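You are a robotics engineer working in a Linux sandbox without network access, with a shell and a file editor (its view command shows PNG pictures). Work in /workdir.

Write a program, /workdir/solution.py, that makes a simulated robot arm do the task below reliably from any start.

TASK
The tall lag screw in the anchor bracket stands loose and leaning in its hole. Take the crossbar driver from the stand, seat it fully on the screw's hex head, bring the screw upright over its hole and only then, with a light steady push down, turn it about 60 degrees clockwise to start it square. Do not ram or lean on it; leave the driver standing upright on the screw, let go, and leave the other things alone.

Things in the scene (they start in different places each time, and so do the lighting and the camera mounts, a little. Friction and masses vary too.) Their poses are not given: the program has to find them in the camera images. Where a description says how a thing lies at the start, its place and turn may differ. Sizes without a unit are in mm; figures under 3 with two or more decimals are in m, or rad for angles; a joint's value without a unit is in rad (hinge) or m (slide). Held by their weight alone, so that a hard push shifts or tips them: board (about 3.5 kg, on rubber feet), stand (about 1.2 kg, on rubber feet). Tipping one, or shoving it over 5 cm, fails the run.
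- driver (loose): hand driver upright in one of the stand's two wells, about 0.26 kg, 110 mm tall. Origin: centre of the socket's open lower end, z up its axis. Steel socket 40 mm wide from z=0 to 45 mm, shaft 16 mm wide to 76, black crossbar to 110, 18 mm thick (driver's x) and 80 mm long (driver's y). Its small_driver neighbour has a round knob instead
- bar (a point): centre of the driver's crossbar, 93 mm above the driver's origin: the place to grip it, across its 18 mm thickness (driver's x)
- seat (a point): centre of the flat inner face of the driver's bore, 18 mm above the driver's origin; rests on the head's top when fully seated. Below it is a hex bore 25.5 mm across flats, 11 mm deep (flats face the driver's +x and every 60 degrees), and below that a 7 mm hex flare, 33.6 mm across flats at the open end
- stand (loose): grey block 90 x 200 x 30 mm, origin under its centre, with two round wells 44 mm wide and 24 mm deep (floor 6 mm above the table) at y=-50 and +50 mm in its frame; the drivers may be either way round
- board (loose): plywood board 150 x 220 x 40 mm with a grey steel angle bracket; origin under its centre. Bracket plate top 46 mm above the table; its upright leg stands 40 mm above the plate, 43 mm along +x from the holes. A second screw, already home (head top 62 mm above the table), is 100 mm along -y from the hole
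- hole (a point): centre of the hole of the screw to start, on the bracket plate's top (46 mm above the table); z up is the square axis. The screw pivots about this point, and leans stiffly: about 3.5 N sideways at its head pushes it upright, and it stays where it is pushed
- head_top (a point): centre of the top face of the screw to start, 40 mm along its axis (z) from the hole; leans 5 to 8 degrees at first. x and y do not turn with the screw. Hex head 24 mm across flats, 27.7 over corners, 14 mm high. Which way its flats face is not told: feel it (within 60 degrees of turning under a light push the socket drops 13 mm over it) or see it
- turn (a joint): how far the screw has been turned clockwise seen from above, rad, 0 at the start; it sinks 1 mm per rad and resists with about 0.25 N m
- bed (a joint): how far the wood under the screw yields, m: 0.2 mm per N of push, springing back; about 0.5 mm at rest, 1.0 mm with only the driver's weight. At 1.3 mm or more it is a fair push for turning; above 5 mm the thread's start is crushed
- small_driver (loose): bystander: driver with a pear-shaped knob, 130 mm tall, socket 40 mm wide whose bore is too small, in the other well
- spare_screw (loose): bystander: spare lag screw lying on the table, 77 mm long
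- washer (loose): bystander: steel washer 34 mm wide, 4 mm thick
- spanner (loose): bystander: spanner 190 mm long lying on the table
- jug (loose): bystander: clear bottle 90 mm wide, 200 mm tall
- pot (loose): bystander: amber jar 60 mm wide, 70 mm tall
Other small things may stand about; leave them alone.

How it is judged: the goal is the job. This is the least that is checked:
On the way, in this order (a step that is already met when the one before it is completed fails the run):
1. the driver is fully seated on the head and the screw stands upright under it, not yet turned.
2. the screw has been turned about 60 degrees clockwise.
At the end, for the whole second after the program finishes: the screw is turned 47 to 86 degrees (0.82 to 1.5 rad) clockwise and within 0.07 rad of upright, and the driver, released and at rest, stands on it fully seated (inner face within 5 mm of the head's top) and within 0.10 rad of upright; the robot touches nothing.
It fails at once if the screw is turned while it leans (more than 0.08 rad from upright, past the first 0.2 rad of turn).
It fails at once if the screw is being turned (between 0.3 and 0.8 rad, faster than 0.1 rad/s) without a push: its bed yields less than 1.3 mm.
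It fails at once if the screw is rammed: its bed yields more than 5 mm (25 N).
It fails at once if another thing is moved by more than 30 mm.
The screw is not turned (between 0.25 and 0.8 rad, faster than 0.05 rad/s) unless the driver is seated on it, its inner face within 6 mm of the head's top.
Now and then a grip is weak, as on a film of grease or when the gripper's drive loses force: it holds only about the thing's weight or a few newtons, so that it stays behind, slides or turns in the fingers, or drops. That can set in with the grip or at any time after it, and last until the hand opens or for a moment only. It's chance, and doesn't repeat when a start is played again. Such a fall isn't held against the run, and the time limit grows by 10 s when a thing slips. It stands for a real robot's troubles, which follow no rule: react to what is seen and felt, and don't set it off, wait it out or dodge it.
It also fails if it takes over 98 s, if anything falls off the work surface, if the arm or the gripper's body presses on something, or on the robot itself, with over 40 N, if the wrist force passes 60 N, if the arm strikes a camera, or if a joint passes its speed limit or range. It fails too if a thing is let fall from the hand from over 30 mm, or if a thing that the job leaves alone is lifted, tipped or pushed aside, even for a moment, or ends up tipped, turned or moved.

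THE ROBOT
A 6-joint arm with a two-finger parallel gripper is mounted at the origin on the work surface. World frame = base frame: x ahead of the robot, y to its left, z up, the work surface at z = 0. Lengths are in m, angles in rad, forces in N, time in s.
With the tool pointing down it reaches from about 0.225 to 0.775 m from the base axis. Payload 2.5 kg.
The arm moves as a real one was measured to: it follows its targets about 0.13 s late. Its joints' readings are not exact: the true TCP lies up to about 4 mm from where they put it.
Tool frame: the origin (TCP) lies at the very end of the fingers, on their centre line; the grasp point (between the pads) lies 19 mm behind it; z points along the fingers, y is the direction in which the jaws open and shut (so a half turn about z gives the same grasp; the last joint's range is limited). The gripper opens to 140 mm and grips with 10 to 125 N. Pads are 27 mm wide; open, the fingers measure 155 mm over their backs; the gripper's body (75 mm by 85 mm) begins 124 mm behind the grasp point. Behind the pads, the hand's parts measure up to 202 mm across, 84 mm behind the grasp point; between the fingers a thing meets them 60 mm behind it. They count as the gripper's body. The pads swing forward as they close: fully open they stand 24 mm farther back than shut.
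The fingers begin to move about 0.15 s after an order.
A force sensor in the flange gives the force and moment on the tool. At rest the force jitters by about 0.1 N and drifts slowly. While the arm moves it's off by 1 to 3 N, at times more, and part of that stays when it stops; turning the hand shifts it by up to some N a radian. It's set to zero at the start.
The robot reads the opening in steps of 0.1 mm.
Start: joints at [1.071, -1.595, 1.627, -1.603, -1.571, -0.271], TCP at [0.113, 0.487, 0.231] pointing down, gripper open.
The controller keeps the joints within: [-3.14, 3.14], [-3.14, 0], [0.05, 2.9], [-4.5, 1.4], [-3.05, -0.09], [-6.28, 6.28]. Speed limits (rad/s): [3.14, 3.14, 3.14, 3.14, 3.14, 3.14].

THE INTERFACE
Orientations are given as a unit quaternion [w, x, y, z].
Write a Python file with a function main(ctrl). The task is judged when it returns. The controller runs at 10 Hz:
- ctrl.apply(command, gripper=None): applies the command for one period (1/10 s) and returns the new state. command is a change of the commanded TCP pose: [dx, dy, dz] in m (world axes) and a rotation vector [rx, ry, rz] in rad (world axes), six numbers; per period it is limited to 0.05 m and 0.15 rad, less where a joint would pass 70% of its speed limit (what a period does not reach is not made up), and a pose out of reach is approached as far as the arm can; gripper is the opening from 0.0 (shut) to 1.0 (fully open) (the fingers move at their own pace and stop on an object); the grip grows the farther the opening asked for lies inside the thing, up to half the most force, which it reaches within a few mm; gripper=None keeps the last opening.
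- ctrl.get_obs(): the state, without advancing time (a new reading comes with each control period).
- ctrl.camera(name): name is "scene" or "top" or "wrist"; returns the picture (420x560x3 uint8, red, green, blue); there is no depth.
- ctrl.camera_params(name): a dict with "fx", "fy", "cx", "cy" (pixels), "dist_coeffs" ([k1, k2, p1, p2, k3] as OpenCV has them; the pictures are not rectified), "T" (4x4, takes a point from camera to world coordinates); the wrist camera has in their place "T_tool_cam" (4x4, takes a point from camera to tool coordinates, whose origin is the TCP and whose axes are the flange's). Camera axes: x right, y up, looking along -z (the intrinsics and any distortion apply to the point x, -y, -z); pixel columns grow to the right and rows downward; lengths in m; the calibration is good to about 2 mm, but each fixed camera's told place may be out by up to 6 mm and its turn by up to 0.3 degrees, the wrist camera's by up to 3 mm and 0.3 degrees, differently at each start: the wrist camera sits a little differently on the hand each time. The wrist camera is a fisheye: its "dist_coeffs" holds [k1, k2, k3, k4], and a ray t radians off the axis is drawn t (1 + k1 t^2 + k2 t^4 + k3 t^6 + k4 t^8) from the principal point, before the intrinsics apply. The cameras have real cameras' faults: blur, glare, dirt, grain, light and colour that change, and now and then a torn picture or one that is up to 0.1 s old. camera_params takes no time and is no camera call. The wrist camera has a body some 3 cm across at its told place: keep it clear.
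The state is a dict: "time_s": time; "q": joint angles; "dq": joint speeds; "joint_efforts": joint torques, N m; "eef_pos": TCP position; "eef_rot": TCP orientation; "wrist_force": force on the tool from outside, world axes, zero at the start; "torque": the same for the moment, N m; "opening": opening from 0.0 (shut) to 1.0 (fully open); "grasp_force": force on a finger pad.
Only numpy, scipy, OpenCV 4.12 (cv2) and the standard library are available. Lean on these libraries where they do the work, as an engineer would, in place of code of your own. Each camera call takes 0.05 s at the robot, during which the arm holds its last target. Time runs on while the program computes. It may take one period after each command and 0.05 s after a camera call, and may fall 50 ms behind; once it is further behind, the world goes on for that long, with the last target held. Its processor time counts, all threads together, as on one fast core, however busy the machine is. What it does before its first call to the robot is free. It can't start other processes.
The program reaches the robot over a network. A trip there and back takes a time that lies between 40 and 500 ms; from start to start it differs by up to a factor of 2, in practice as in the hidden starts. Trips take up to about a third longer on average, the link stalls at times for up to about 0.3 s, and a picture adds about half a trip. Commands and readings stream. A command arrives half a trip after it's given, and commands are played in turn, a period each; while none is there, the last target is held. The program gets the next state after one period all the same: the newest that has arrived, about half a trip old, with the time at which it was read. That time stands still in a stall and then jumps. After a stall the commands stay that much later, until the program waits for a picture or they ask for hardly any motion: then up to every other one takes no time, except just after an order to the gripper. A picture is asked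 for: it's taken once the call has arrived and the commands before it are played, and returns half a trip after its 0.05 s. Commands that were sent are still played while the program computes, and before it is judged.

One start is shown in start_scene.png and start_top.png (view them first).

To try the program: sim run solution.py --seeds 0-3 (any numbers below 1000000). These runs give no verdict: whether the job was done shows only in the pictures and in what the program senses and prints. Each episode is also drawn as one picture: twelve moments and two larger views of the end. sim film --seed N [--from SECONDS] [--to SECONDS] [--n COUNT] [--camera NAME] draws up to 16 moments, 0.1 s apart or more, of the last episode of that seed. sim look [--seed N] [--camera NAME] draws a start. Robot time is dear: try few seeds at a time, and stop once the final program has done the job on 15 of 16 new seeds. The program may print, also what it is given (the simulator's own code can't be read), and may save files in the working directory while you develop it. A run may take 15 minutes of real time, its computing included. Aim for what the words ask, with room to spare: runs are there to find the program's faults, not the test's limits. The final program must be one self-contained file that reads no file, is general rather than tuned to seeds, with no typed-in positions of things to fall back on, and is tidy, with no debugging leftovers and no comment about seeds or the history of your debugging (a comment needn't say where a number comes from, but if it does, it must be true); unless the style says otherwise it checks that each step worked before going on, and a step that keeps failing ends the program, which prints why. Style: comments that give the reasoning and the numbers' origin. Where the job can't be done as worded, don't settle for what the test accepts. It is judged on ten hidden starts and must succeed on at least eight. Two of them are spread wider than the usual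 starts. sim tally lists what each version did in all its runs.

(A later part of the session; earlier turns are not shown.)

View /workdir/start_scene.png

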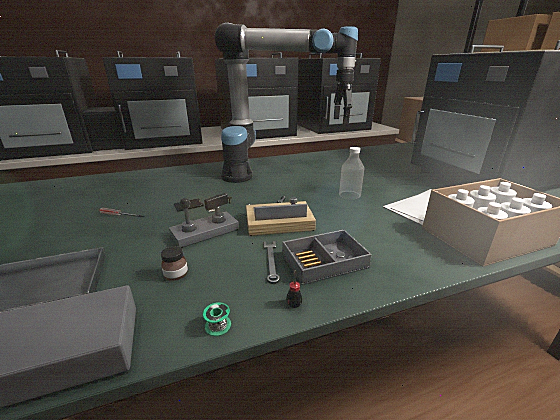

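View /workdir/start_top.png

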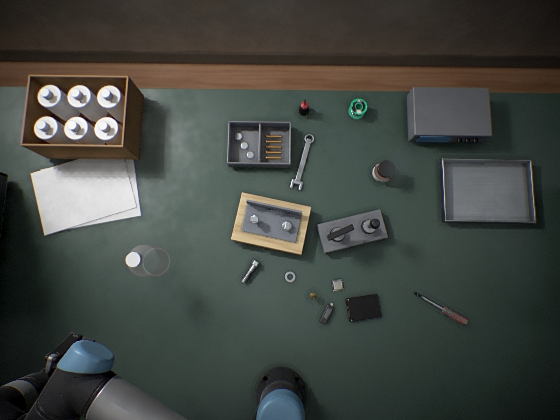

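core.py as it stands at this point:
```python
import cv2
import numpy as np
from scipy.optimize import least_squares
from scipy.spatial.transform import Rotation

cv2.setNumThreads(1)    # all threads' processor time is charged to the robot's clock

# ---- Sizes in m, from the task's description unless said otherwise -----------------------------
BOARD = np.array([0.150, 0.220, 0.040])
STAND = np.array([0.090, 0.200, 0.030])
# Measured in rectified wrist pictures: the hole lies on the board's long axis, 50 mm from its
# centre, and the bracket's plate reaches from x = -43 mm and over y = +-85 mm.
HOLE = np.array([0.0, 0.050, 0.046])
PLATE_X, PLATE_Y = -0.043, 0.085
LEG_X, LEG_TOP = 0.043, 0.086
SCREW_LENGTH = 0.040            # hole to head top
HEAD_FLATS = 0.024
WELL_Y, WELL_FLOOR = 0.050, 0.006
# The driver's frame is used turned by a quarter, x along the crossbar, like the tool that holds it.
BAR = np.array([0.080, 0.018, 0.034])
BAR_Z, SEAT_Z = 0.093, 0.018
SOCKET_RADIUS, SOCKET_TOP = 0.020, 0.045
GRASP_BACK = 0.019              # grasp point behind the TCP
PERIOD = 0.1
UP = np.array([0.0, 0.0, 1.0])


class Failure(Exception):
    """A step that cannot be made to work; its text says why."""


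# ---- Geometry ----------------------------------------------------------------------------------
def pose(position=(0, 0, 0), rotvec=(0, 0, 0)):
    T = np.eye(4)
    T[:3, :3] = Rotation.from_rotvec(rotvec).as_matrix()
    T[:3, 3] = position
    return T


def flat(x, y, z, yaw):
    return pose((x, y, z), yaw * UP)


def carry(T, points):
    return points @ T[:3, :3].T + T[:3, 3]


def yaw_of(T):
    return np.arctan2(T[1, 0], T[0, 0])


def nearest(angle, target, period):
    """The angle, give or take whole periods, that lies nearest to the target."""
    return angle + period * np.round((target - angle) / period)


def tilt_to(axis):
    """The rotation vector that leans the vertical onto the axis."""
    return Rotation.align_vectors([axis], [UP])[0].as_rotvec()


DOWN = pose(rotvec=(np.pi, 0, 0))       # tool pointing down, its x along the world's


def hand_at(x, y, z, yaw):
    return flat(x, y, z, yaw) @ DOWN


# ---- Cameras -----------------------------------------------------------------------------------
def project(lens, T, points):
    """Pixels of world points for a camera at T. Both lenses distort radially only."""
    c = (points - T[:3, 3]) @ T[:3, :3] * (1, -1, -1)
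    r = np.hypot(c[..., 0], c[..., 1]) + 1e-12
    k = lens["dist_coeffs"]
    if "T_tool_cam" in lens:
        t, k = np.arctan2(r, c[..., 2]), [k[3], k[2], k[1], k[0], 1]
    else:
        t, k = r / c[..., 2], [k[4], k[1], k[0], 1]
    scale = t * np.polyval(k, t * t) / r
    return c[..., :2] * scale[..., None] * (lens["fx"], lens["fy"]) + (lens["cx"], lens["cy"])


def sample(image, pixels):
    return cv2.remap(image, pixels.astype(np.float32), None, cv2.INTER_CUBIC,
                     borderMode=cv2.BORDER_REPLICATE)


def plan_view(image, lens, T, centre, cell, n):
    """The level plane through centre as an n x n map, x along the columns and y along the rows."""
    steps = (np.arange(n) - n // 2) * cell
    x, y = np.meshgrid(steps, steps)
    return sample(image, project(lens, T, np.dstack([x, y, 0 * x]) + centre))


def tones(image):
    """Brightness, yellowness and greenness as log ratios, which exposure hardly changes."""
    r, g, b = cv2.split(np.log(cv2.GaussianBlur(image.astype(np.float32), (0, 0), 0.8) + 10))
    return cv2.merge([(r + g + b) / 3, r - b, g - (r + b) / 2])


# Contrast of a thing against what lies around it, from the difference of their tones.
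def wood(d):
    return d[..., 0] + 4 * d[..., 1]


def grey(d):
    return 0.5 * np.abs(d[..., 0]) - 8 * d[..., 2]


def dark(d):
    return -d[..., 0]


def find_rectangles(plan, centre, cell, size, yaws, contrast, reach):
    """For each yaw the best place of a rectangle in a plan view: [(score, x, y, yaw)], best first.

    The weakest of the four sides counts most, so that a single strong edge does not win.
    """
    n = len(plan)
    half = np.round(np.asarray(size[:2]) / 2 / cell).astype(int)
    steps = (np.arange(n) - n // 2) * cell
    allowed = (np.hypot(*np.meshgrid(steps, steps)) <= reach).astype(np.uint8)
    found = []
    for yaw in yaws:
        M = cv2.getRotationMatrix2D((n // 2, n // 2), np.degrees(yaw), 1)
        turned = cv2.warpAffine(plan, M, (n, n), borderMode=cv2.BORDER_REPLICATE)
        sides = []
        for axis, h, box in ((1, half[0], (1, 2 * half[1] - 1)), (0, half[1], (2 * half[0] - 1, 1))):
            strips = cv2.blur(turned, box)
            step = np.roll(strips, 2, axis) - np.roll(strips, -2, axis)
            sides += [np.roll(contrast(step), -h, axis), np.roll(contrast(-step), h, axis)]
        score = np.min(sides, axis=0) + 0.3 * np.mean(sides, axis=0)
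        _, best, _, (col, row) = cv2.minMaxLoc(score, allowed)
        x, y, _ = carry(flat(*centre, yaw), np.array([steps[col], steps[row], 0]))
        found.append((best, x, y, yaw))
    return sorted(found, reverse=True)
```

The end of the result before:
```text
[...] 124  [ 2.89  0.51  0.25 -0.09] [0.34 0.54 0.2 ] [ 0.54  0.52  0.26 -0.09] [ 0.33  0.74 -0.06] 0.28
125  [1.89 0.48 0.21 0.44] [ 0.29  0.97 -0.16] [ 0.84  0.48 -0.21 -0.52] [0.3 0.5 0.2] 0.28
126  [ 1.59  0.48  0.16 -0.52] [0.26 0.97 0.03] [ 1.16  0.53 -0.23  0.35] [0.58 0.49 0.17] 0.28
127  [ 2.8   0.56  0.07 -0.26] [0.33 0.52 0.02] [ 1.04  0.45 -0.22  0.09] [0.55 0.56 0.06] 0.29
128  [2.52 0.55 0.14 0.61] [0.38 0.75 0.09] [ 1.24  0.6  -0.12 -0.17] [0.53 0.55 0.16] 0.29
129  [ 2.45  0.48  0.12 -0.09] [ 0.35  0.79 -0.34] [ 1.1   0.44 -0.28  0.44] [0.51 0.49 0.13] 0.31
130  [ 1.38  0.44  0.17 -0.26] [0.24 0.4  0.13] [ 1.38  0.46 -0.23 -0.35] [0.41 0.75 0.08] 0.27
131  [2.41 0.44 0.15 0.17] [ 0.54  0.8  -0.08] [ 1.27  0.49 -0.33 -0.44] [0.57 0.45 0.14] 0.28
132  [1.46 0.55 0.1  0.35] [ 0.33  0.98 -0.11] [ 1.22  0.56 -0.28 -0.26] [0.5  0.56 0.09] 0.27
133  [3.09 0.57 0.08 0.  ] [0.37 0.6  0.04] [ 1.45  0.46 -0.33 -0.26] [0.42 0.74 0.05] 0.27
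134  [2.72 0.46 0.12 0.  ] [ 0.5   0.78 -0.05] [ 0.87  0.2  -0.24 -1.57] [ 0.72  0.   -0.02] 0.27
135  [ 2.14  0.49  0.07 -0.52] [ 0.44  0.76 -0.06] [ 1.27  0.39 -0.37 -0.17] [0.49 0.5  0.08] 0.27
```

```bash
cd /workdir; python3 - <<'E'
s=open('core.py').read()
s=s.replace('''def find_rectangles(plan, centre, cell, size, yaws, contrast, reach):
    """For each yaw the best place of a rectangle in a plan view: [(score, x, y, yaw)], best first.

    The weakest of the four sides counts most, so that a single strong edge does not win.
    """
    n = len(plan)
''','''def find_rectangle(image, lens, T, centre, reach, size, yaws, contrast, cell, avoid=()):
    """The level rectangle within reach of centre that stands out most: (score, x, y, yaw).

    The weakest of the four sides counts most, so that a single strong edge does not win.
    avoid lists (x, y, radius) of places that are known to be something else.
    """
    n = 2 * int((reach + np.hypot(*size[:2]) / 2) / cell) + 8
    plan = plan_view(tones(image), lens, T, centre, cell, n)
''')
s=s.replace('''        _, best, _, (col, row) = cv2.minMaxLoc(score, allowed)
        x, y, _ = carry(flat(*centre, yaw), np.array([steps[col], steps[row], 0]))
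        found.append((best, x, y, yaw))
    return sorted(found, reverse=True)
''','''        frame, mask = flat(*centre, yaw), allowed.copy()
        for x, y, radius in avoid:
            spot = carry(np.linalg.inv(frame), np.array([x, y, 0]))[:2] / cell + n // 2
            cv2.circle(mask, spot.astype(int), int(radius / cell), 0, -1)
        _, best, _, (col, row) = cv2.minMaxLoc(score, mask)
        x, y, _ = carry(frame, np.array([steps[col], steps[row], 0]))
        found.append((best, x, y, yaw))
    return max(found)


# ---- Fitting outlines to wrist pictures --------------------------------------------------------
# An outline is an array [point, 2, xyz]: points on edges, each with a second point a little
# farther along its edge. Closed outlines run counter-clockwise seen from above.
def line(a, b, spacing):
    a, b = np.asarray(a, float), np.asarray(b, float)
    length = np.linalg.norm(b - a)
    count = max(1, round(length / spacing))
    t = (np.arange(count) + 1) / (count + 1)
    return a + (t[:, None] + [0, 0.0005 / length])[..., None] * (b - a)


def polygon(corners, spacing):
    return np.vstack([line(a, b, spacing) for a, b in zip(corners, np.roll(corners, -1, 0))])


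def rectangle(size, z, spacing):
    x, y = size[0] / 2, size[1] / 2
    return polygon([(-x, -y, z), (x, -y, z), (x, y, z), (-x, y, z)], spacing)


def ring(radius, z, sides, spacing):
    """A regular polygon with a flat facing +x; radius is measured to the flats."""
    a = (np.arange(sides) + 0.5) * 2 * np.pi / sides
    r = radius / np.cos(np.pi / sides)
    return polygon(np.c_[r * np.cos(a), r * np.sin(a), np.full(sides, z)], spacing)


class View:
    """A wrist picture and the pose of the hand that took it."""

    def __init__(self, image, hand):
        self.image, self.hand = image, hand
        self.smooth = cv2.GaussianBlur(image.astype(np.float32), (0, 0), 0.6)
        self.gradients = [cv2.Sobel(self.smooth, -1, *d, scale=1 / 8) for d in ((1, 0), (0, 1))]
        # What grain alone makes of a gradient: most of the picture's middle is plain table.
        self.grain = max(0.5, np.median(np.linalg.norm(self.gradients[1][100:260, 180:380], axis=2)))

    def edge_weight(self, pixels, normals):
        """0 to 1 for how clear an edge is; it saturates, so that a glint cannot outvote a line."""
        across = sum(sample(g, pixels) * normals[..., [i]] for i, g in enumerate(self.gradients))
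        strength = np.linalg.norm(across, axis=-1)
        return strength / (strength + 6 * self.grain)

    def snap(self, pixels, normals, window):
        """The strongest edge within window pixels of each point, to a fraction of a pixel."""
        steps = np.arange(-window - 1, window + 1.01, 0.5)
        along = normals[:, None, ::-1] * (-1, 1)
        probes = pixels[:, None] + steps[:, None] * normals[:, None]
        profile = np.mean([sample(self.smooth, probes + k * along) for k in (-1, 0, 1)], axis=0)
        slope = np.linalg.norm(profile[:, 2:] - profile[:, :-2], axis=2)
        peak = np.argmax(slope[:, 1:-1] * np.exp(-0.5 * (steps[2:-2] / window) ** 2), axis=1)
        a, b, c = (slope[np.arange(len(peak)), peak + i] for i in range(3))
        offset = steps[peak + 2] + 0.5 * np.clip(0.5 * (a - c) / np.minimum(a - 2 * b + c, -1e-6), -1, 1)
        return pixels + offset[:, None] * normals, b / (b + 6 * self.grain)


def in_picture(lens, T, outline):
    """An outline's pixels and its outward normals there."""
    pixels = project(lens, T, outline)
    along = pixels[..., 1, :] - pixels[..., 0, :]
    along /= np.linalg.norm(along, axis=-1, keepdims=True)
    return pixels[..., 0, :], along[..., ::-1] * (-1, 1)


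def fit_outline(lens, views, model, guess, spread, windows):
    """Adjust a model's parameters until its outline lies on the pictures' edges.

    model(parameters, view) gives the camera's pose and the outline in the world. spread is how far
    each parameter is expected to lie from its guess. One more parameter, not returned, lets the
    whole outline grow, as bright things do under glare. Returns the parameters and, for each view,
    the share of the outline that lies within half a pixel of a clear edge.
    """
    guess, spread = np.r_[guess, 0], np.r_[spread, 0.4]
    x = guess

    def misses(x):
        return [((project(lens, T, outline[:, 0]) - edge) * normal).sum(1) + x[-1]
                for view, (edge, _, normal) in zip(views, edges) for T, outline in [model(x[:-1], view)]]

    def residuals(x):
        # A clear edge is found to about 0.3 px. The robust loss is applied here, not by the
        # solver, so that it leaves the priors alone.
        r = np.concatenate([m * weight for m, (_, weight, _) in zip(misses(x), edges)]) / 0.3
        return np.r_[np.sign(r) * softness * np.sqrt(np.log1p((r / softness) ** 2)), (x - guess) / spread]

    for window in windows:
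        edges, softness = [], window / 1.5
        for view in views:
            pixels, normals = in_picture(lens, *model(x[:-1], view))
            edges.append((*view.snap(pixels, normals, window), normals))
        x = least_squares(residuals, x, x_scale=spread, max_nfev=5).x
    return x[:-1], np.array([np.mean((np.abs(m) < 0.5) & (weight > 0.35))
                             for m, (_, weight, _) in zip(misses(x), edges)])


class Eye:
    """The wrist camera, with its mount as far as it has been calibrated."""

    def __init__(self, lens):
        self.lens, self.mount = lens, np.array(lens["T_tool_cam"])

    def at(self, view):
        return view.hand @ self.mount

    def clarity(self, views, outlines):
        """Mean edge weight along each of many outlines [outline, point, 2, xyz]."""
        return np.mean([v.edge_weight(*in_picture(self.lens, self.at(v), outlines)).mean(1)
                        for v in views], axis=0)

    def rough_place(self, view, guess, size, contrast):
        """Bring a block's place (x, y, yaw) from the top camera's 15 mm down to about 2 mm."""
        yaws = guess[2] + np.radians(np.arange(-8, 9, 2))
        return find_rectangle(view.image, self.lens, self.at(view), (*guess[:2], size[2]), 0.025,
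                              size, yaws, contrast, 0.002)[1:]

    def fit_board(self, views, guess):
        """The board's pose, fitted together with the camera's mount.

        An error of the mount turns with the hand and the board does not, so views half a turn
        apart tell the two from each other. The pose comes out in the frame of the joint readings,
        which is the one the arm is commanded in: its 4 mm error cancels near the board.
        """
        told = np.array(self.lens["T_tool_cam"])
        outline = rectangle(BOARD, BOARD[2], 0.006)

        def model(x, view):
            return view.hand @ told @ pose(x[4:7], x[7:]), carry(flat(*x[:4]), outline)

        x, support = fit_outline(self.lens, views, model, np.r_[guess[:2], 0, guess[2], np.zeros(6)],
                                 [0.01, 0.01, 0.003, 0.05] + [0.002] * 3 + [0.003] * 3, (4, 2.5, 1.5, 1.5))
        self.mount = told @ pose(x[4:7], x[7:])
        return flat(*x[:4]), support

    def leg_clarity(self, views, board):
        """How clearly the top of the bracket's leg shows where this board pose puts it."""
        edge = line((LEG_X, -PLATE_Y, LEG_TOP), (LEG_X, PLATE_Y, LEG_TOP), 0.006)
        return self.clarity(views, carry(board, edge)[None])[0]

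    def fit_screw(self, views, hole):
        """The screw's frame: origin in the hole, z along its axis, x facing a flat of its head."""
        head = ring(HEAD_FLATS / 2, SCREW_LENGTH, 6, 0.003)

        def frame(x):
            return pose(hole, (x[0], x[1], 0)) @ pose(rotvec=x[2] * UP)

        # Search all leans of 3.5 to 9.5 degrees (5 to 8 are told) and all turns of the hexagon.
        grid = np.arange(-0.17, 0.171, 0.017)
        leans = np.array([(a, b, 0) for a in grid for b in grid if 0.06 < np.hypot(a, b) < 0.166])
        turns = np.radians(np.arange(0, 60, 5))
        heads = np.array([carry(pose(rotvec=t * UP), head) for t in turns])
        outlines = np.vstack([carry(pose(hole, lean), heads) for lean in leans])
        scores = self.clarity(views, outlines).reshape(len(leans), len(turns))
        i, j = np.unravel_index(scores.argmax(), scores.shape)
        x, support = fit_outline(self.lens, views, lambda x, v: (self.at(v), carry(frame(x), head)),
                                 [*leans[i, :2], turns[j]], [0.02, 0.02, 0.1], (1.5, 1))
        return frame(x), support

    def find_bar(self, view, centre, reach):
        """(score, x, y, yaw) of the black crossbar of a driver whose origin is near centre."""
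        top = centre + (BAR_Z + BAR[2] / 2) * UP
        return find_rectangle(view.image, self.lens, self.at(view), top, reach, BAR,
                              np.radians(np.arange(-90, 90, 5)), dark, 0.0015)

    def fit_bar(self, view, guess, z):
        """The frame of a driver standing at height z, from a view straight down on its crossbar."""
        top = rectangle(BAR, BAR_Z + BAR[2] / 2, 0.003)
        x, support = fit_outline(self.lens, [view],
                                 lambda x, v: (self.at(v), carry(flat(x[0], x[1], z, x[2]), top)),
                                 guess, [0.005, 0.005, 0.1], (3, 2, 1.5))
        return flat(x[0], x[1], z, x[2]), support[0]
''')
open('core.py','w').write(s)
E
cat > t3.py <<'E'
from core import *
import pickle,glob,time
np.set_printoptions(precision=2,suppress=True,linewidth=200)
def tool(o): return pose(o['eef_pos'],Rotation.from_quat(o['eef_rot'],scalar_first=True).as_rotvec())
def crop(eye,v,c,outs,r=22,k=10):
    u=project(eye.lens,eye.at(v),c).round().astype(int); im=cv2.resize(v.image[u[1]-r:u[1]+r,u[0]-r:u[0]+r,::-1],None,fx=k,fy=k,interpolation=cv2.INTER_CUBIC)
    for o in outs:
        for q in project(eye.lens,eye.at(v),o[:,0]): cv2.circle(im,((q-u+r+.5)*k-.5).round().astype(int),2,(0,0,255),-1)
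    return im
if __name__=='__main__':
  O=[]
  for f in sorted(glob.glob('d/v_*')):
    D=pickle.load(open(f,'rb')); V=[View(s[1],tool(s[2])) for s in D['shots']]; eye=Eye(D['w']); t=time.time()
    g=eye.rough_place(V[1],D['b'][1:],BOARD,wood); B,sup=eye.fit_board(V[:3],g); print(np.array(g)-[*B[:2,3],yaw_of(B)],sup,[round(v.grain,2) for v in V],time.time()-t)
    print('leg',eye.leg_clarity(V[:3],B),eye.leg_clarity(V[:3],B@flat(0,0,0,np.pi)))
    h=carry(B,HOLE); t=time.time(); S,sup=eye.fit_screw(V[:3],h); print('screw',S[:2,2]*40,np.degrees(np.arccos(S[2,2])),np.degrees(yaw_of(S)),sup,time.time()-t)
    for v in V[:3]:
        S1,sup=eye.fit_screw([v],h); print('   ',S1[:2,2]*40,np.degrees(yaw_of(S1)),sup)
    row=[crop(eye,v,carry(S,UP*.04),[carry(S,ring(.012,.04,6,.003))],15,12) for v in V[:3]]
    for v in V[3:]:
        g=eye.rough_place(v,D['s'][1:],STAND,grey); t=time.time()
        r=[eye.find_bar(v,carry(flat(g[0],g[1],0,g[2]),np.array([0,sg*WELL_Y,WELL_FLOOR])),.008) for sg in (1,-1)]; b=max(r)
        T,sup=eye.fit_bar(v,b[1:],WELL_FLOOR); print('bar',r[0][0],r[1][0],T[:2,3]*1e3,np.degrees(yaw_of(T)),sup,carry(np.linalg.inv(flat(g[0],g[1],0,g[2])),T[:3,3])*1e3,time.time()-t)
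    row+=[crop(eye,v,carry(T,UP*.11),[carry(T,rectangle(BAR,.11,.003))],36,5) for v in V[4:]]
    O.append(np.hstack(row))
  cv2.imwrite('m.png',np.vstack(O))
E
python3 t3.py
```

View /workdir/m.png

```text
[ 0.   -0.   -0.09] [0.81 0.99 0.94] [np.float32(0.98), np.float32(0.91), np.float32(0.91), np.float32(1.71), np.float32(1.38), np.float32(1.29)] 0.1381075382232666
leg 0.7892321129771228 0.11411562335572771
screw [-3.52 -3.61] 7.233581237295211 39.10233530286346 [0.33 0.9  0.63] 0.15622186660766602
    [-3.85 -4.23] 38.71047947529042 [0.37]
    [-3.68 -3.85] 41.409104316912114 [0.87]
    [-1.94 -3.06] 1.0943673485526666 [0.63]
bar 0.3188607692718506 0.04171694815158844 [ 640.5  -265.19] 82.26718351978475 0.9090909090909091 [ 0.35 48.21  6.  ] 0.05964326858520508
bar 0.2792135179042816 0.0881388783454895 [ 640.24 -264.97] 82.81903236922012 0.9393939393939394 [ 0.04 50.35  6.  ] 0.0621793270111084
bar 0.28862348198890686 0.060461390763521194 [ 639.56 -265.14] 83.1231390156543 0.8484848484848485 [-0.57 48.02  6.  ] 0.06681108474731445
[-0.   -0.    0.01] [0.94 0.98 0.96] [np.float32(1.39), np.float32(1.11), np.float32(1.58), np.float32(1.6), np.float32(0.79), np.float32(1.37)] 0.12778806686401367
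leg 0.6259411250247628 0.5523067128850024
screw [-4.56  2.08] 7.197963981012536 23.281445414966953 [0.83 0.93 0.97] 0.12861943244934082
    [-4.54  1.87] 23.952024978661132 [0.93]
    [-4.39  1.98] 21.20906446216012 [1.]
    [-4.81  2.53] 21.632654857475103 [1.]
bar 0.4048210382461548 0.08814041316509247 [519.49 -82.76] -85.1273401933083 0.8181818181818182 [ 0.24 49.43  6.  ] 0.05154132843017578
bar 0.45127564668655396 0.12004789710044861 [518.87 -83.02] -84.86769090802943 1.0 [ 1.17 50.96  6.  ] 0.04497575759887695
bar 0.4367981553077698 0.08150848001241684 [518.54 -83.54] -84.58476902388462 0.9242424242424242 [-0.8  48.78  6.  ] 0.04198050498962402
[ 0.   -0.   -0.01] [0.95 0.99 0.94] [np.float32(1.87), np.float32(0.99), np.float32(1.63), np.float32(1.18), np.float32(1.04), np.float32(1.02)] 0.10145854949951172
leg 0.8101625670144577 0.49072833142956757
screw [-4.96 -2.1 ] 7.742321060510778 0.9751430830391133 [0.5  0.87 0.77] 0.10596013069152832
    [-4.1  -3.71] 58.90271873115135 [0.73]
    [-5.31 -1.89] -1.0534130709400564 [0.9]
    [-3.73 -2.46] 4.732527051011325 [0.7]
bar 0.3342004716396332 0.10374680906534195 [ 491.07 -198.  ] 43.89390618450921 0.7272727272727273 [ 1.27 49.06  6.  ] 0.037468671798706055
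bar 0.2821298837661743 0.11364562809467316 [ 490.3  -197.93] 44.24478593000002 0.9696969696969697 [ 0.57 48.74  6.  ] 0.0453944206237793
bar 0.1366514265537262 0.1224081888794899 [ 489.44 -198.5 ] 44.169219156740354 0.9090909090909091 [ 0.1  47.82  6.  ] 0.04700756072998047
```

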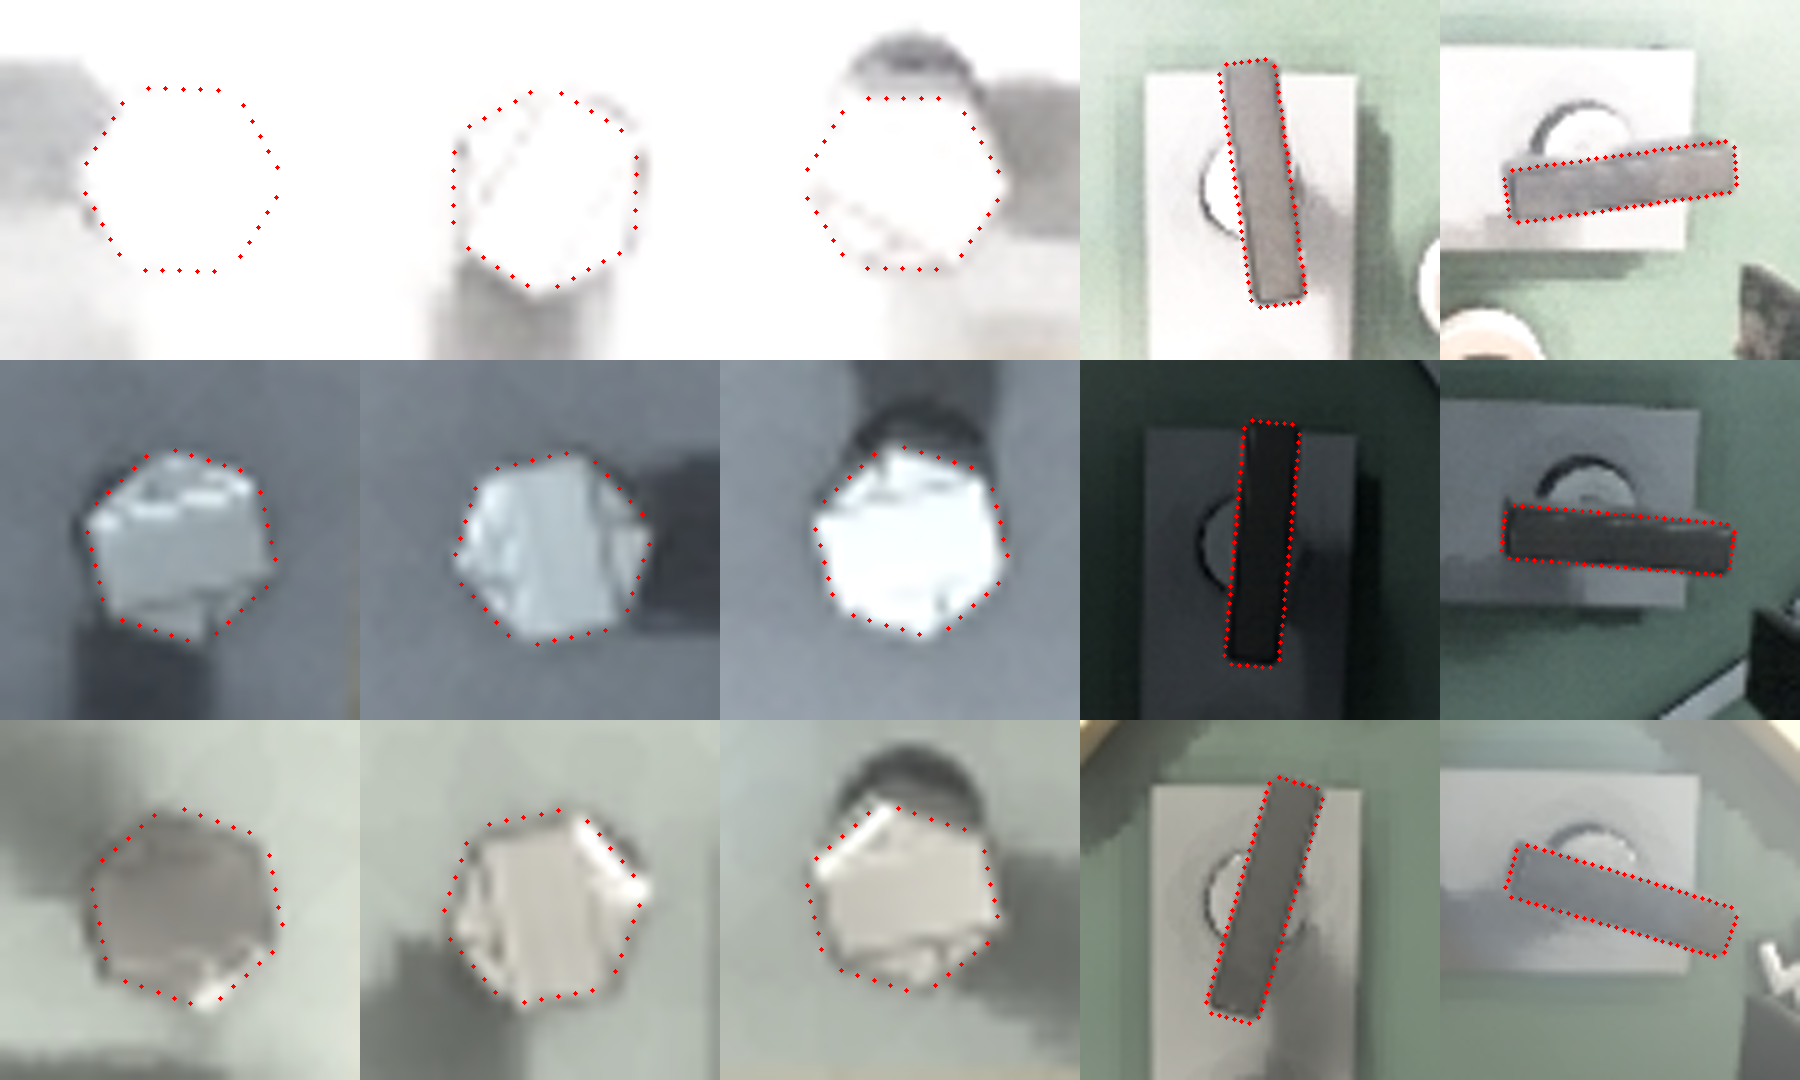

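```bash
cd /workdir; cat > arm.py <<'E'


# ---- The arm -----------------------------------------------------------------------------------
class Arm:
    """Keeps the commanded pose, which the controller only takes changes of."""

    def __init__(self, ctrl):
        self.ctrl, self.state = ctrl, ctrl.get_obs()
        self.target = self.hand

    @property
    def hand(self):
        turn = Rotation.from_quat(self.state["eef_rot"], scalar_first=True)
        return pose(self.state["eef_pos"], turn.as_rotvec())

    @property
    def gap(self):
        return 0.140 * self.state["opening"]

    @staticmethod
    def change(a, b):
        return np.r_[b[:3, 3] - a[:3, 3], Rotation.from_matrix(b[:3, :3] @ a[:3, :3].T).as_rotvec()]

    def step(self, target=None, gap=None):
        target = self.target if target is None else target
        self.state = self.ctrl.apply(self.change(self.target, target), None if gap is None else gap / 0.140)
        self.target = target

    def path(self, goal, speed=0.25, turn_speed=0.9):
        """Poses, one a period, to the goal. Eased, so that the peak is 1.6 times the given speed."""
        start, change = self.target, self.change(self.target, goal)
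        time = max(np.linalg.norm(change[:3]) / speed, np.linalg.norm(change[3:]) / turn_speed, 0.3)
        for share in (1 - np.cos(np.linspace(0, np.pi, int(np.ceil(time / PERIOD)) + 1)[1:])) / 2:
            T = pose(rotvec=share * change[3:]) @ start
            T[:3, 3] = start[:3, 3] + share * change[:3]
            yield T

    def move(self, goal, gap=None, **speeds):
        for T in self.path(goal, **speeds):
            self.step(T, gap)
            gap = None

    def settle(self):
        """Wait until the readings, which come late, show the arm at rest on its target."""
        for _ in range(25):
            self.step()
            miss = self.change(self.hand, self.target)
            if np.abs(miss[:3]).max() < 0.0003 and np.abs(miss[3:]).max() < 0.002:
                return
        raise Failure("the arm does not reach its target")

    def go(self, goal, **options):
        self.move(goal, **options)
        self.settle()

    def look(self):
        """A wrist picture from where the arm rests. A picture can be a period old: wait that out."""
        self.step()
        image = self.ctrl.camera("wrist")
        self.step()
        return View(image, self.hand)

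    def set_gap(self, gap):
        """Order the fingers and wait until they have started and stopped again."""
        self.step(gap=gap)
        gaps = [self.gap]
        for _ in range(30):
            self.step()
            gaps.append(self.gap)
            started = abs(gaps[-1] - gaps[0]) > 0.001 or len(gaps) > 12
            if abs(gaps[-1] - gap) < 0.001 or (started and np.ptp(gaps[-3:]) < 0.0003):
                return

    def load(self, periods=3):
        """Mean force and moment on the hand over some periods of holding still."""
        readings = []
        for _ in range(periods):
            self.step()
            readings.append(np.r_[self.state["wrist_force"], self.state["torque"]])
        return np.mean(readings, axis=0)
E
cat > job0.py <<'E'

HOLD = flat(0, 0, BAR_Z - GRASP_BACK, 0) @ DOWN
def main(ctrl):
    arm=Arm(ctrl); eye=Eye(ctrl.camera_params("wrist")); top=ctrl.camera_params("top")
    im=ctrl.camera("top"); yaws=np.radians(np.arange(-90,90,5))
    b=find_rectangle(im,top,top["T"],(.45,0,BOARD[2]),.55,BOARD,yaws,wood,.005)[1:]
    s=find_rectangle(im,top,top["T"],(.45,0,STAND[2]),.55,STAND,yaws,grey,.005,[(b[0],b[1],.12)])[1:]
    B=flat(b[0],b[1],0,b[2])
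    def vp(a,z): return B@flat(0,.03,z,a)@flat(-.03,0,0,0)@DOWN
    arm.move(pose((0,0,.03))@arm.target); arm.go(vp(np.pi,.25)); V=[arm.look()]
    b=eye.rough_place(V[0],b,BOARD,wood); B=flat(b[0],b[1],0,b[2])
    for a in (np.pi,np.pi/2,0): arm.go(vp(a,.11)); V.append(arm.look())
    B,sup=eye.fit_board(V,b); hole=carry(B,HOLE); S,sup2=eye.fit_screw(V[1:],hole); print(hole,sup,S[:2,2]*40,np.degrees(yaw_of(S)),sup2)
    def over(x,y,z,yaw):
        T=hand_at(x,y,z,yaw); T[:2,3]-=(T@eye.mount)[:2,3]-T[:2,3]; return T
    out=np.arctan2(s[1],s[0]); yaw=nearest(s[2]+np.pi/2,out,np.pi)
    arm.move(pose((0,0,.08))@arm.target); arm.go(over(s[0],s[1],.18,yaw)); v=arm.look()
    s=eye.rough_place(v,s,STAND,grey)
    r=[eye.find_bar(v,carry(flat(s[0],s[1],0,s[2]),np.array([0,sg*WELL_Y,WELL_FLOOR])),.008) for sg in (1,-1)]; g=max(r); print([q[0] for q in r])
    yaw=nearest(g[3],yaw,np.pi); arm.go(over(g[1],g[2],.14,yaw)); v=arm.look()
    D,sup=eye.fit_bar(v,(g[1],g[2],yaw),WELL_FLOOR); print(D[:3,3],sup)
    arm.move(pose((0,0,.06))@D@HOLD,gap=.05); arm.go(D@HOLD,speed=.1); arm.look(); f0=arm.load(); arm.set_gap(0); print('closed',arm.gap,arm.state['grasp_force'],arm.load()-f0); arm.look()
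    arm.go(pose((0,0,.015))@D@HOLD,speed=.05); print('lift',arm.load()-f0); arm.look()
    arm.move(pose((0,0,.14))@D@HOLD)
    a=nearest(yaw_of(S)+np.pi/6,yaw+.5,np.pi/3)-yaw_of(S); inv=np.linalg.inv
    def drv(S,h,t=0): return S@flat(0,0,SCREW_LENGTH-SEAT_Z+h,a+t)@HOLD
    T=drv(S,.026); T2=T.copy(); T2[2,3]=arm.target[2,3]; arm.move(T2); arm.go(T,speed=.1); arm.look(); f0=arm.load()
    def height(S): return (inv(S)@arm.hand@inv(HOLD))[2,3]-SCREW_LENGTH+SEAT_Z
    def push(): return arm.state['wrist_force'][2]-f0[2]
    def press(S,F,t=0):
        h=height(S)-np.clip(F-push(),-10,10)/5000; arm.step(drv(S,h,t))
        print('%.1f h %.2f cmd %.2f'%(arm.state['time_s'],height(S)*1e3,h*1e3),arm.state['wrist_force']-f0[:3],arm.state['torque']-f0[3:],'%.1f %.1f t %.2f'%(arm.gap*1e3,arm.state['grasp_force'],t))
    n=0
    for i in range(100):
        press(S,9); n=n+1 if push()>7 else 0
        if n>6: break
    if height(S)>.004: return
    arm.look(); lean=tilt_to(S[:3,2]); S0=S
    for k in list(np.linspace(1,-.2,15))+[-.2,-.2,-.1,0,0,0,0,0]:
        S=pose(hole,lean*k)@pose(-hole)@pose(hole,-lean)@pose(-hole)@S0; press(S,10)
    arm.look()
    for t in list(np.arange(0,-1.2,-.035))+[-1.2]*5+[-1.17,-1.14,-1.12,-1.12,-1.12,-1.12]: press(S,11,t)
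    for i in range(8): press(S,2.5,-1.12)
    arm.look(); arm.set_gap(.05); arm.move(pose((0,0,.06))@arm.target,speed=.1)
    yaw=yaw_of(arm.target); arm.go(over(hole[0],hole[1],.2,yaw),gap=.14); v=arm.look()
    z=hole[2]+SCREW_LENGTH-SEAT_Z; g=eye.find_bar(v,np.r_[hole[:2],z],.015); D,sup=eye.fit_bar(v,g[1:],z); print('end',(D[:2,3]-hole[:2])/.132,nearest(yaw_of(D),yaw,np.pi)-yaw,sup)
E
cat > rec.py <<'E'

import pickle as _pk
np.set_printoptions(precision=3,suppress=True,linewidth=220)
_main=main
class _Rec:
    def __init__(s,c): s.c=c; s.ev=[]
    def apply(s,cmd,gripper=None):
        o=s.c.apply(cmd,gripper); s.ev.append(('apply',np.array(cmd),gripper,o)); return o
    def get_obs(s):
        o=s.c.get_obs(); s.ev.append(('obs',o)); return o
    def camera(s,n):
        im=s.c.camera(n); s.ev.append(('cam',n,im)); return im
    def camera_params(s,n): return s.c.camera_params(n)
def main(ctrl):
    r=_Rec(ctrl); P={n:ctrl.camera_params(n) for n in ('top','wrist','scene')}
    k="%08x"%(int(abs(np.array(P['top']["T"])).sum()*1e8)%2**32); print('key',k)
    try: _main(r)
    finally: _pk.dump((P,r.ev),open(f'd/r_{k}.pkl','wb'))
E
cat core.py arm.py job0.py rec.py > dev.py; sim run dev.py --seeds 1
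```

```text
seed 1: ran (39.61 s, 0.19 s of it while the program computed)
  peaks (forces smoothed over 0.04 s; joint_speed as a share of its limit): {'wrist_N': 6.34, 'joint_speed': 0.54}
  printed:
    key 23aa4834
    [0.535 0.249 0.046] [0.984 0.944 0.992 0.944] [-4.497  2.011] 21.828862250958704 [0.967 0.933 1.   ]
    [0.4367907643318176, 0.12236162275075912]
    [ 0.519 -0.083  0.006] 1.0
    closed 0.016302 61.61830186843872 [-1.016  0.077  2.753  0.11   0.268 -0.004]
    lift [ 0.241 -0.393 -4.149  0.027 -0.004  0.005]
    21.9 h 25.71 cmd 23.90 [-0.135  0.118 -0.249] [-0.015 -0.002  0.003] 16.3 61.0 t 0.00
    22.0 h 25.48 cmd 23.86 [-0.018  0.094  0.126] [0.008 0.005 0.02 ] 16.3 61.0 t 0.00
    22.1 h 24.18 cmd 23.70 [-0.173  0.511 -0.44 ] [-0.004  0.007 -0.012] 16.3 61.0 t 0.00
    22.2 h 23.67 cmd 22.29 [-0.032  0.285  0.026] [-0.004  0.015  0.004] 16.3 61.0 t 0.00
    22.3 h 23.27 cmd 21.88 [-0.312  0.503  0.614] [-0.004 -0.012  0.004] 16.3 61.0 t 0.00
    22.4 h 22.35 cmd 21.59 [-0.601  0.413  0.123] [ 0.     0.019 -0.021] 16.3 61.0 t 0.00
    22.5 h 21.73 cmd 20.57 [-0.716  0.66   0.485] [-0.007 -0.005 -0.013] 16.3 61.0 t 0.00
    22.6 h 21.25 cmd 20.03 [-1.019  0.553  0.689] [-0.007 -0.005 -0.014] 16.3 61.0 t 0.00
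    22.7 h 20.47 cmd 19.59 [-0.336  0.487  0.147] [-0.009  0.003 -0.001] 16.3 61.0 t 0.00
    22.8 h 19.96 cmd 18.70 [-0.065  0.581  0.451] [-0.013 -0.011  0.001] 16.3 61.0 t 0.00
    22.9 h 19.42 cmd 18.25 [0.177 1.229 0.837] [-0.002 -0.011  0.017] 16.3 61.0 t 0.00
    23.0 h 18.71 cmd 17.79 [-0.843  1.3    0.536] [-0.02  -0.001 -0.006] 16.3 61.0 t 0.00
    23.1 h 18.18 cmd 17.02 [-0.904  1.056  0.442] [-0.007  0.    -0.008] 16.3 61.0 t 0.00
    23.2 h 17.62 cmd 16.47 [-0.177  0.949  0.585] [-0.007  0.011 -0.008] 16.3 61.0 t 0.00
    23.3 h 16.95 cmd 15.93 [-0.797  0.829  0.755] [-0.005 -0.009 -0.02 ] 16.3 61.0 t 0.00
    23.4 h 16.39 cmd 15.30 [-0.224  0.926  0.284] [-0.01   0.011  0.004] 16.3 61.0 t 0.00
    23.5 h 15.80 cmd 14.65 [-0.289  0.925  0.116] [0.001 0.015 0.001] 16.3 61.0 t 0.00
    23.6 h 15.19 cmd 14.02 [-0.586  0.747  0.091] [-0.009 -0.005  0.004] 16.3 61.0 t 0.00
    23.7 h 14.61 cmd 13.41 [-0.61   0.656 -0.146] [-0.003  0.    -0.017] 16.3 61.0 t 0.00
    23.8 h 13.92 cmd 12.78 [0.23  0.011 0.266] [-0.001 -0.007  0.013] 16.3 61.0 t 0.00
    23.9 h 13.29 cmd 12.18 [ 0.005  0.489 -0.285] [-0.001 -0.     0.018] 16.3 61.0 t 0.00
    24.0 h 12.68 cmd 11.43 [-0.047  0.717 -0.313] [0.01  0.005 0.013] 16.3 61.0 t 0.00
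    24.1 h 12.00 cmd 10.82 [-0.985  0.745 -0.171] [-0.004 -0.002 -0.017] 16.3 61.0 t 0.00
    24.2 h 11.38 cmd 10.16 [-0.837  0.744  0.237] [ 0.002 -0.021 -0.004] 16.3 61.0 t 0.00
    24.3 h 10.72 cmd 9.62 [-0.747  0.323  0.342] [-0.008  0.008 -0.003] 16.3 61.0 t 0.00
    24.4 h 10.09 cmd 8.99 [-1.193  0.758 -0.083] [-0.003  0.006 -0.013] 16.3 61.0 t 0.00
    24.5 h 9.49 cmd 8.27 [-0.669  0.938 -0.194] [-0.006  0.009  0.003] 16.3 61.0 t 0.00
    24.6 h 8.88 cmd 7.65 [-0.303  0.768 -0.217] [-0.004  0.004  0.002] 16.3 61.0 t 0.00
    24.7 h 8.19 cmd 7.03 [-0.311  1.038  0.133] [ 0.012 -0.021 -0.009] 16.3 61.0 t 0.00
    24.8 h 7.52 cmd 6.42 [-0.705  0.746  0.019] [0.003 0.007 0.002] 16.3 61.0 t 0.00
    24.9 h 6.86 cmd 5.72 [-0.133  0.719 -0.082] [0.008 0.008 0.002] 16.3 61.0 t 0.00
    25.0 h 6.35 cmd 5.05 [0.063 0.513 0.263] [ 0.007 -0.007  0.003] 16.3 61.0 t 0.00
    25.1 h 5.58 cmd 4.60 [0.263 0.72  0.506] [-0.006  0.     0.01 ] 16.3 61.0 t 0.00
    25.2 h 5.00 cmd 3.89 [-0.411  0.932  0.651] [-0.    -0.004 -0.   ] 16.3 61.0 t 0.00
    25.3 h 4.38 cmd 3.33 [-0.343  1.053  0.398] [-0.02   0.006  0.003] 16.3 61.0 t 0.00
    25.4 h 3.78 cmd 2.66 [-0.403  0.696  0.66 ] [-0.008 -0.002  0.004] 16.3 61.0 t 0.00
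    25.5 h 3.17 cmd 2.11 [-0.36   0.541 -0.417] [-0.002 -0.    -0.004] 16.3 61.0 t 0.00
    25.6 h 2.66 cmd 1.29 [-0.24   0.724 -0.182] [ 0.    -0.002  0.013] 16.3 61.0 t 0.00
    25.7 h 1.98 cmd 0.83 [0.288 0.684 0.046] [-0.    -0.004  0.009] 16.3 61.0 t 0.00
    25.8 h 1.25 cmd 0.19 [-0.103  1.03   0.454] [ 0.006 -0.002  0.008] 16.3 61.0 t 0.00
    25.9 h 0.64 cmd -0.46 [-0.147  0.957  0.2  ] [-0.005 -0.002  0.02 ] 16.3 61.0 t 0.00
    26.0 h 0.11 cmd -1.12 [-0.03   0.1    0.187] [0.004 0.002 0.017] 16.3 61.0 t 0.00
    26.1 h -0.54 cmd -1.65 [-1.386  0.017  0.886] [-0.057  0.14  -0.041] 16.3 61.2 t 0.00
    26.2 h -0.98 cmd -2.16 [-1.363  0.46   2.961] [-0.086  0.332 -0.037] 16.3 61.4 t 0.00
    26.3 h -1.43 cmd -2.19 [-1.747  0.588  5.051] [-0.143  0.517 -0.048] 16.3 61.6 t 0.00
    26.4 h -1.77 cmd -2.22 [-2.731  0.009  6.152] [-0.159  0.671 -0.062] 16.3 61.8 t 0.00
    26.5 h -1.86 cmd -2.34 [-3.005  0.05   6.534] [-0.154  0.654 -0.058] 16.3 61.8 t 0.00
    26.6 h -1.92 cmd -2.35 [-2.872  0.257  7.036] [-0.152  0.688 -0.061] 16.3 61.9 t 0.00
    26.7 h -1.94 cmd -2.31 [-2.87   0.009  7.176] [-0.17   0.722 -0.066] 16.3 61.9 t 0.00
    26.8 h -1.97 cmd -2.31 [-3.129 -0.015  7.523] [-0.17   0.718 -0.057] 16.3 61.9 t 0.00
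    26.8 h -1.97 cmd -2.26 [-3.129 -0.015  7.523] [-0.17   0.718 -0.057] 16.3 61.9 t 0.00
    27.0 h -1.97 cmd -2.26 [-2.83   0.164  7.091] [-0.17   0.718 -0.062] 16.3 61.9 t 0.00
    27.1 h -1.98 cmd -2.36 [-2.96  -0.103  7.131] [-0.155  0.696 -0.064] 16.3 61.9 t 0.00
    27.2 h -1.98 cmd -2.35 [-2.848  0.169  7.102] [-0.163  0.696 -0.067] 16.3 61.9 t 0.00
    27.8 h -1.98 cmd -2.63 [-2.864  0.164  7.283] [-0.161  0.74  -0.047] 16.3 61.9 t 0.00
    27.9 h -2.05 cmd -2.52 [-2.827  0.261  7.375] [-0.17   0.752 -0.055] 16.3 61.9 t 0.00
    28.0 h -2.24 cmd -2.58 [-3.413  0.466  7.719] [-0.161  0.838 -0.08 ] 16.3 62.0 t 0.00
    28.1 h -2.15 cmd -2.70 [-2.094  0.84   8.065] [-0.082  0.58  -0.034] 16.3 62.0 t 0.00
    28.2 h -2.14 cmd -2.54 [-2.717  1.543  7.819] [ 0.023  0.562 -0.03 ] 16.3 62.0 t 0.00
    28.3 h -2.16 cmd -2.58 [-2.65   0.722  8.533] [ 0.082  0.557 -0.031] 16.3 62.0 t 0.00
    28.4 h -2.12 cmd -2.46 [-2.276  0.854  8.409] [ 0.067  0.566 -0.013] 16.3 62.0 t 0.00
    28.5 h -2.09 cmd -2.44 [-2.803  1.011  8.749] [ 0.055  0.526 -0.036] 16.3 62.0 t 0.00
    28.6 h -2.08 cmd -2.35 [-2.761  0.902  7.976] [ 0.075  0.515 -0.019] 16.3 62.0 t 0.00
    28.7 h -2.02 cmd -2.49 [-3.074  1.72   7.372] [ 0.072  0.472 -0.025] 16.3 61.9 t 0.00
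    28.8 h -1.99 cmd -2.55 [-1.755  1.161  8.491] [ 0.051  0.453 -0.002] 16.3 61.9 t 0.00
    28.9 h -2.05 cmd -2.30 [-2.329  1.371  8.298] [ 0.056  0.424 -0.008] 16.3 62.0 t 0.00
    29.0 h -2.06 cmd -2.40 [-2.061  1.613  8.319] [ 0.037  0.394 -0.   ] 16.3 62.0 t 0.00
    29.1 h -1.97 cmd -2.41 [-1.779  1.399  8.137] [ 0.054  0.352 -0.021] 16.3 61.9 t 0.00
    29.2 h -1.97 cmd -2.35 [-2.55   1.739  8.104] [ 0.036  0.33  -0.017] 16.3 61.9 t 0.00
    29.3 h -1.99 cmd -2.35 [-3.112  0.987  8.32 ] [ 0.     0.302 -0.02 ] 16.3 61.9 t 0.00
    29.4 h -1.96 cmd -2.32 [-2.241  1.13   8.356] [ 0.022  0.279 -0.028] 16.3 61.9 t 0.00
    29.5 h -1.99 cmd -2.29 [-2.087  1.077  8.316] [ 0.031  0.273 -0.012] 16.3 61.9 t 0.00
    29.6 h -1.94 cmd -2.33 [-1.184  0.668  8.064] [ 0.015  0.168 -0.011] 16.3 61.9 t 0.00
    29.7 h -1.94 cmd -2.33 [-0.685  1.187  7.472] [-0.033  0.068  0.003] 16.3 61.9 t 0.00
    29.8 h -1.87 cmd -2.44 [-1.5    0.503  6.884] [-0.172 -0.202 -0.018] 16.3 61.8 t 0.00
    29.9 h -1.83 cmd -2.50 [-0.454  0.255  6.892] [-0.19  -0.256 -0.002] 16.3 61.8 t 0.00
    30.0 h -1.96 cmd -2.46 [-0.523  0.337  7.315] [-0.185 -0.203 -0.001] 16.3 61.9 t 0.00
    30.5 h -1.93 cmd -2.68 [-0.578  0.297  7.604] [-0.183 -0.172 -0.002] 16.3 61.9 t 0.00
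    30.6 h -2.00 cmd -2.61 [-0.767  0.212  7.739] [-0.174 -0.174 -0.002] 16.3 61.9 t -0.04
    30.7 h -2.08 cmd -2.65 [-0.811  0.519  8.178] [-0.197 -0.133  0.034] 16.3 61.9 t -0.07
    30.8 h -2.13 cmd -2.64 [-1.806  1.32   8.02 ] [-0.106 -0.019  0.025] 16.3 62.0 t -0.11
    30.9 h -2.14 cmd -2.73 [-1.223  0.078  8.761] [-0.079  0.109  0.035] 16.3 62.0 t -0.14
    31.0 h -2.15 cmd -2.59 [-0.802  0.637  8.259] [-0.056  0.291  0.03 ] 16.3 62.0 t -0.18
    31.1 h -2.21 cmd -2.70 [-1.273  1.542  8.668] [0.029 0.342 0.087] 16.3 62.0 t -0.21
    31.2 h -2.17 cmd -2.68 [-1.642  1.585  8.931] [0.026 0.316 0.21 ] 16.3 62.0 t -0.25
    31.3 h -2.21 cmd -2.58 [-1.414  1.376  9.246] [0.019 0.314 0.229] 16.3 62.0 t -0.28
    31.4 h -2.18 cmd -2.56 [-0.908  2.042  9.434] [0.058 0.268 0.258] 16.3 62.0 t -0.32
    31.5 h -2.15 cmd -2.49 [-1.109  1.923  8.878] [0.045 0.245 0.245] 16.3 62.0 t -0.35
    31.6 h -2.14 cmd -2.58 [-1.355  2.18   8.327] [0.082 0.213 0.234] 16.3 61.9 t -0.39
    31.7 h -2.10 cmd -2.68 [-0.518  2.359  6.956] [0.098 0.182 0.253] 16.3 61.9 t -0.42
    31.8 h -2.15 cmd -2.91 [-1.024  2.067  7.592] [0.123 0.194 0.23 ] 16.3 61.9 t -0.46
    31.9 h -2.22 cmd -2.84 [-1.33   2.583  8.632] [0.118 0.224 0.237] 16.3 61.9 t -0.49
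    32.0 h -2.38 cmd -2.70 [-0.742  3.332  8.676] [0.113 0.228 0.26 ] 16.3 62.0 t -0.53
    32.1 h -2.36 cmd -2.85 [-1.065  2.556  7.641] [0.11  0.208 0.261] 16.3 62.0 t -0.56
    32.2 h -2.29 cmd -3.03 [-0.595  2.824  8.474] [0.132 0.171 0.272] 16.3 61.9 t -0.60
    32.3 h -2.34 cmd -2.79 [-0.731  2.331  9.041] [0.133 0.175 0.257] 16.3 62.0 t -0.63
    32.4 h -2.46 cmd -2.73 [-0.009  3.629  8.509] [0.146 0.177 0.264] 16.3 62.0 t -0.67
    32.5 h -2.39 cmd -2.96 [-0.126  2.992  8.683] [0.13  0.144 0.267] 16.3 61.9 t -0.70
    32.6 h -2.33 cmd -2.85 [0.332 2.77  7.511] [0.161 0.102 0.28 ] 16.3 61.9 t -0.74
    32.7 h -2.38 cmd -3.03 [0.63  3.333 8.259] [0.164 0.105 0.289] 16.3 62.0 t -0.77
    32.8 h -2.40 cmd -2.93 [-0.388  3.618  8.584] [0.163 0.1   0.271] 16.3 61.9 t -0.81
    32.9 h -2.47 cmd -2.88 [0.75  3.056 9.051] [0.17  0.091 0.276] 16.3 62.0 t -0.84
    33.0 h -2.47 cmd -2.86 [0.518 3.775 9.296] [0.167 0.082 0.264] 16.3 62.0 t -0.88
    33.1 h -2.46 cmd -2.81 [0.286 3.746 8.409] [0.185 0.043 0.268] 16.3 61.9 t -0.91
    33.2 h -2.40 cmd -2.98 [1.025 3.968 8.424] [0.189 0.013 0.276] 16.3 61.9 t -0.95
    33.3 h -2.42 cmd -2.92 [2.45  3.495 7.946] [ 0.196 -0.021  0.311] 16.3 61.9 t -0.98
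    33.4 h -2.46 cmd -3.03 [1.447 3.352 7.582] [ 0.194 -0.024  0.301] 16.3 61.9 t -1.02
    33.5 h -2.44 cmd -3.14 [1.537 3.95  7.661] [ 0.199 -0.038  0.311] 16.3 61.9 t -1.05
    33.6 h -2.54 cmd -3.11 [1.362 3.853 7.961] [ 0.199 -0.033  0.301] 16.3 61.9 t -1.09
    33.7 h -2.67 cmd -3.14 [1.99  4.169 7.734] [ 0.205 -0.033  0.297] 16.3 61.9 t -1.12
    33.8 h -2.63 cmd -3.32 [3.008 4.304 7.637] [ 0.196 -0.047  0.34 ] 16.3 61.9 t -1.16
    33.9 h -2.67 cmd -3.30 [2.404 4.449 7.531] [ 0.198 -0.06   0.309] 16.3 61.9 t -1.19
    34.0 h -2.78 cmd -3.37 [3.138 2.962 7.966] [ 0.192 -0.056  0.338] 16.3 62.0 t -1.20
    34.1 h -2.82 cmd -3.39 [2.875 3.197 8.332] [ 0.189 -0.069  0.313] 16.3 62.0 t -1.20
    34.2 h -2.82 cmd -3.36 [2.679 3.934 8.238] [ 0.176 -0.06   0.292] 16.3 62.0 t -1.20
    34.3 h -2.86 cmd -3.38 [2.424 3.909 8.786] [ 0.176 -0.052  0.306] 16.3 62.0 t -1.20
    34.4 h -2.82 cmd -3.30 [2.408 3.47  8.991] [ 0.177 -0.047  0.302] 16.3 62.0 t -1.20
    34.5 h -2.83 cmd -3.22 [2.297 3.416 9.045] [ 0.178 -0.053  0.316] 16.3 62.0 t -1.17
    34.6 h -2.74 cmd -3.22 [2.3   3.832 9.325] [ 0.172 -0.056  0.268] 16.3 62.0 t -1.14
    34.7 h -2.72 cmd -3.08 [2.096 3.407 8.425] [ 0.209 -0.041  0.077] 16.3 61.9 t -1.12
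    34.8 h -2.75 cmd -3.24 [2.084 2.917 7.591] [ 0.221 -0.058  0.011] 16.3 61.9 t -1.12
    34.9 h -2.66 cmd -3.43 [3.225 3.718 7.648] [ 0.224 -0.046 -0.02 ] 16.3 61.9 t -1.12
    35.0 h -2.76 cmd -3.33 [2.513 3.542 8.384] [ 0.225 -0.035 -0.013] 16.3 61.9 t -1.12
    35.1 h -2.82 cmd -1.59 [2.537 3.803 8.949] [ 0.214  0.005 -0.033] 16.3 61.9 t -1.12
    35.2 h -2.70 cmd -1.53 [2.28  3.585 8.109] [ 0.218 -0.051 -0.013] 16.3 61.9 t -1.12
    35.2 h -1.97 cmd -1.58 [2.521 3.667 4.918] [ 0.212 -0.205 -0.021] 16.3 61.5 t -1.12
    35.4 h -1.55 cmd -1.48 [2.799 3.884 3.213] [ 0.268 -0.369 -0.026] 16.3 61.3 t -1.12
    35.5 h -1.51 cmd -1.41 [2.636 3.79  3.136] [ 0.288 -0.435 -0.014] 16.3 61.3 t -1.12
    35.6 h -1.47 cmd -1.38 [2.683 3.894 2.702] [ 0.286 -0.473 -0.023] 16.3 61.3 t -1.12
    35.7 h -1.42 cmd -1.43 [3.07  4.02  2.732] [ 0.3   -0.475 -0.008] 16.3 61.3 t -1.12
    35.8 h -1.38 cmd -1.37 [3.065 3.857 2.529] [ 0.302 -0.478 -0.02 ] 16.3 61.3 t -1.12
    end [-0.004  0.006] 0.057424795529974926 0.9090909090909091
seed 1 drawn, picture: /workdir/pics/film_6_1.png
1 run
```

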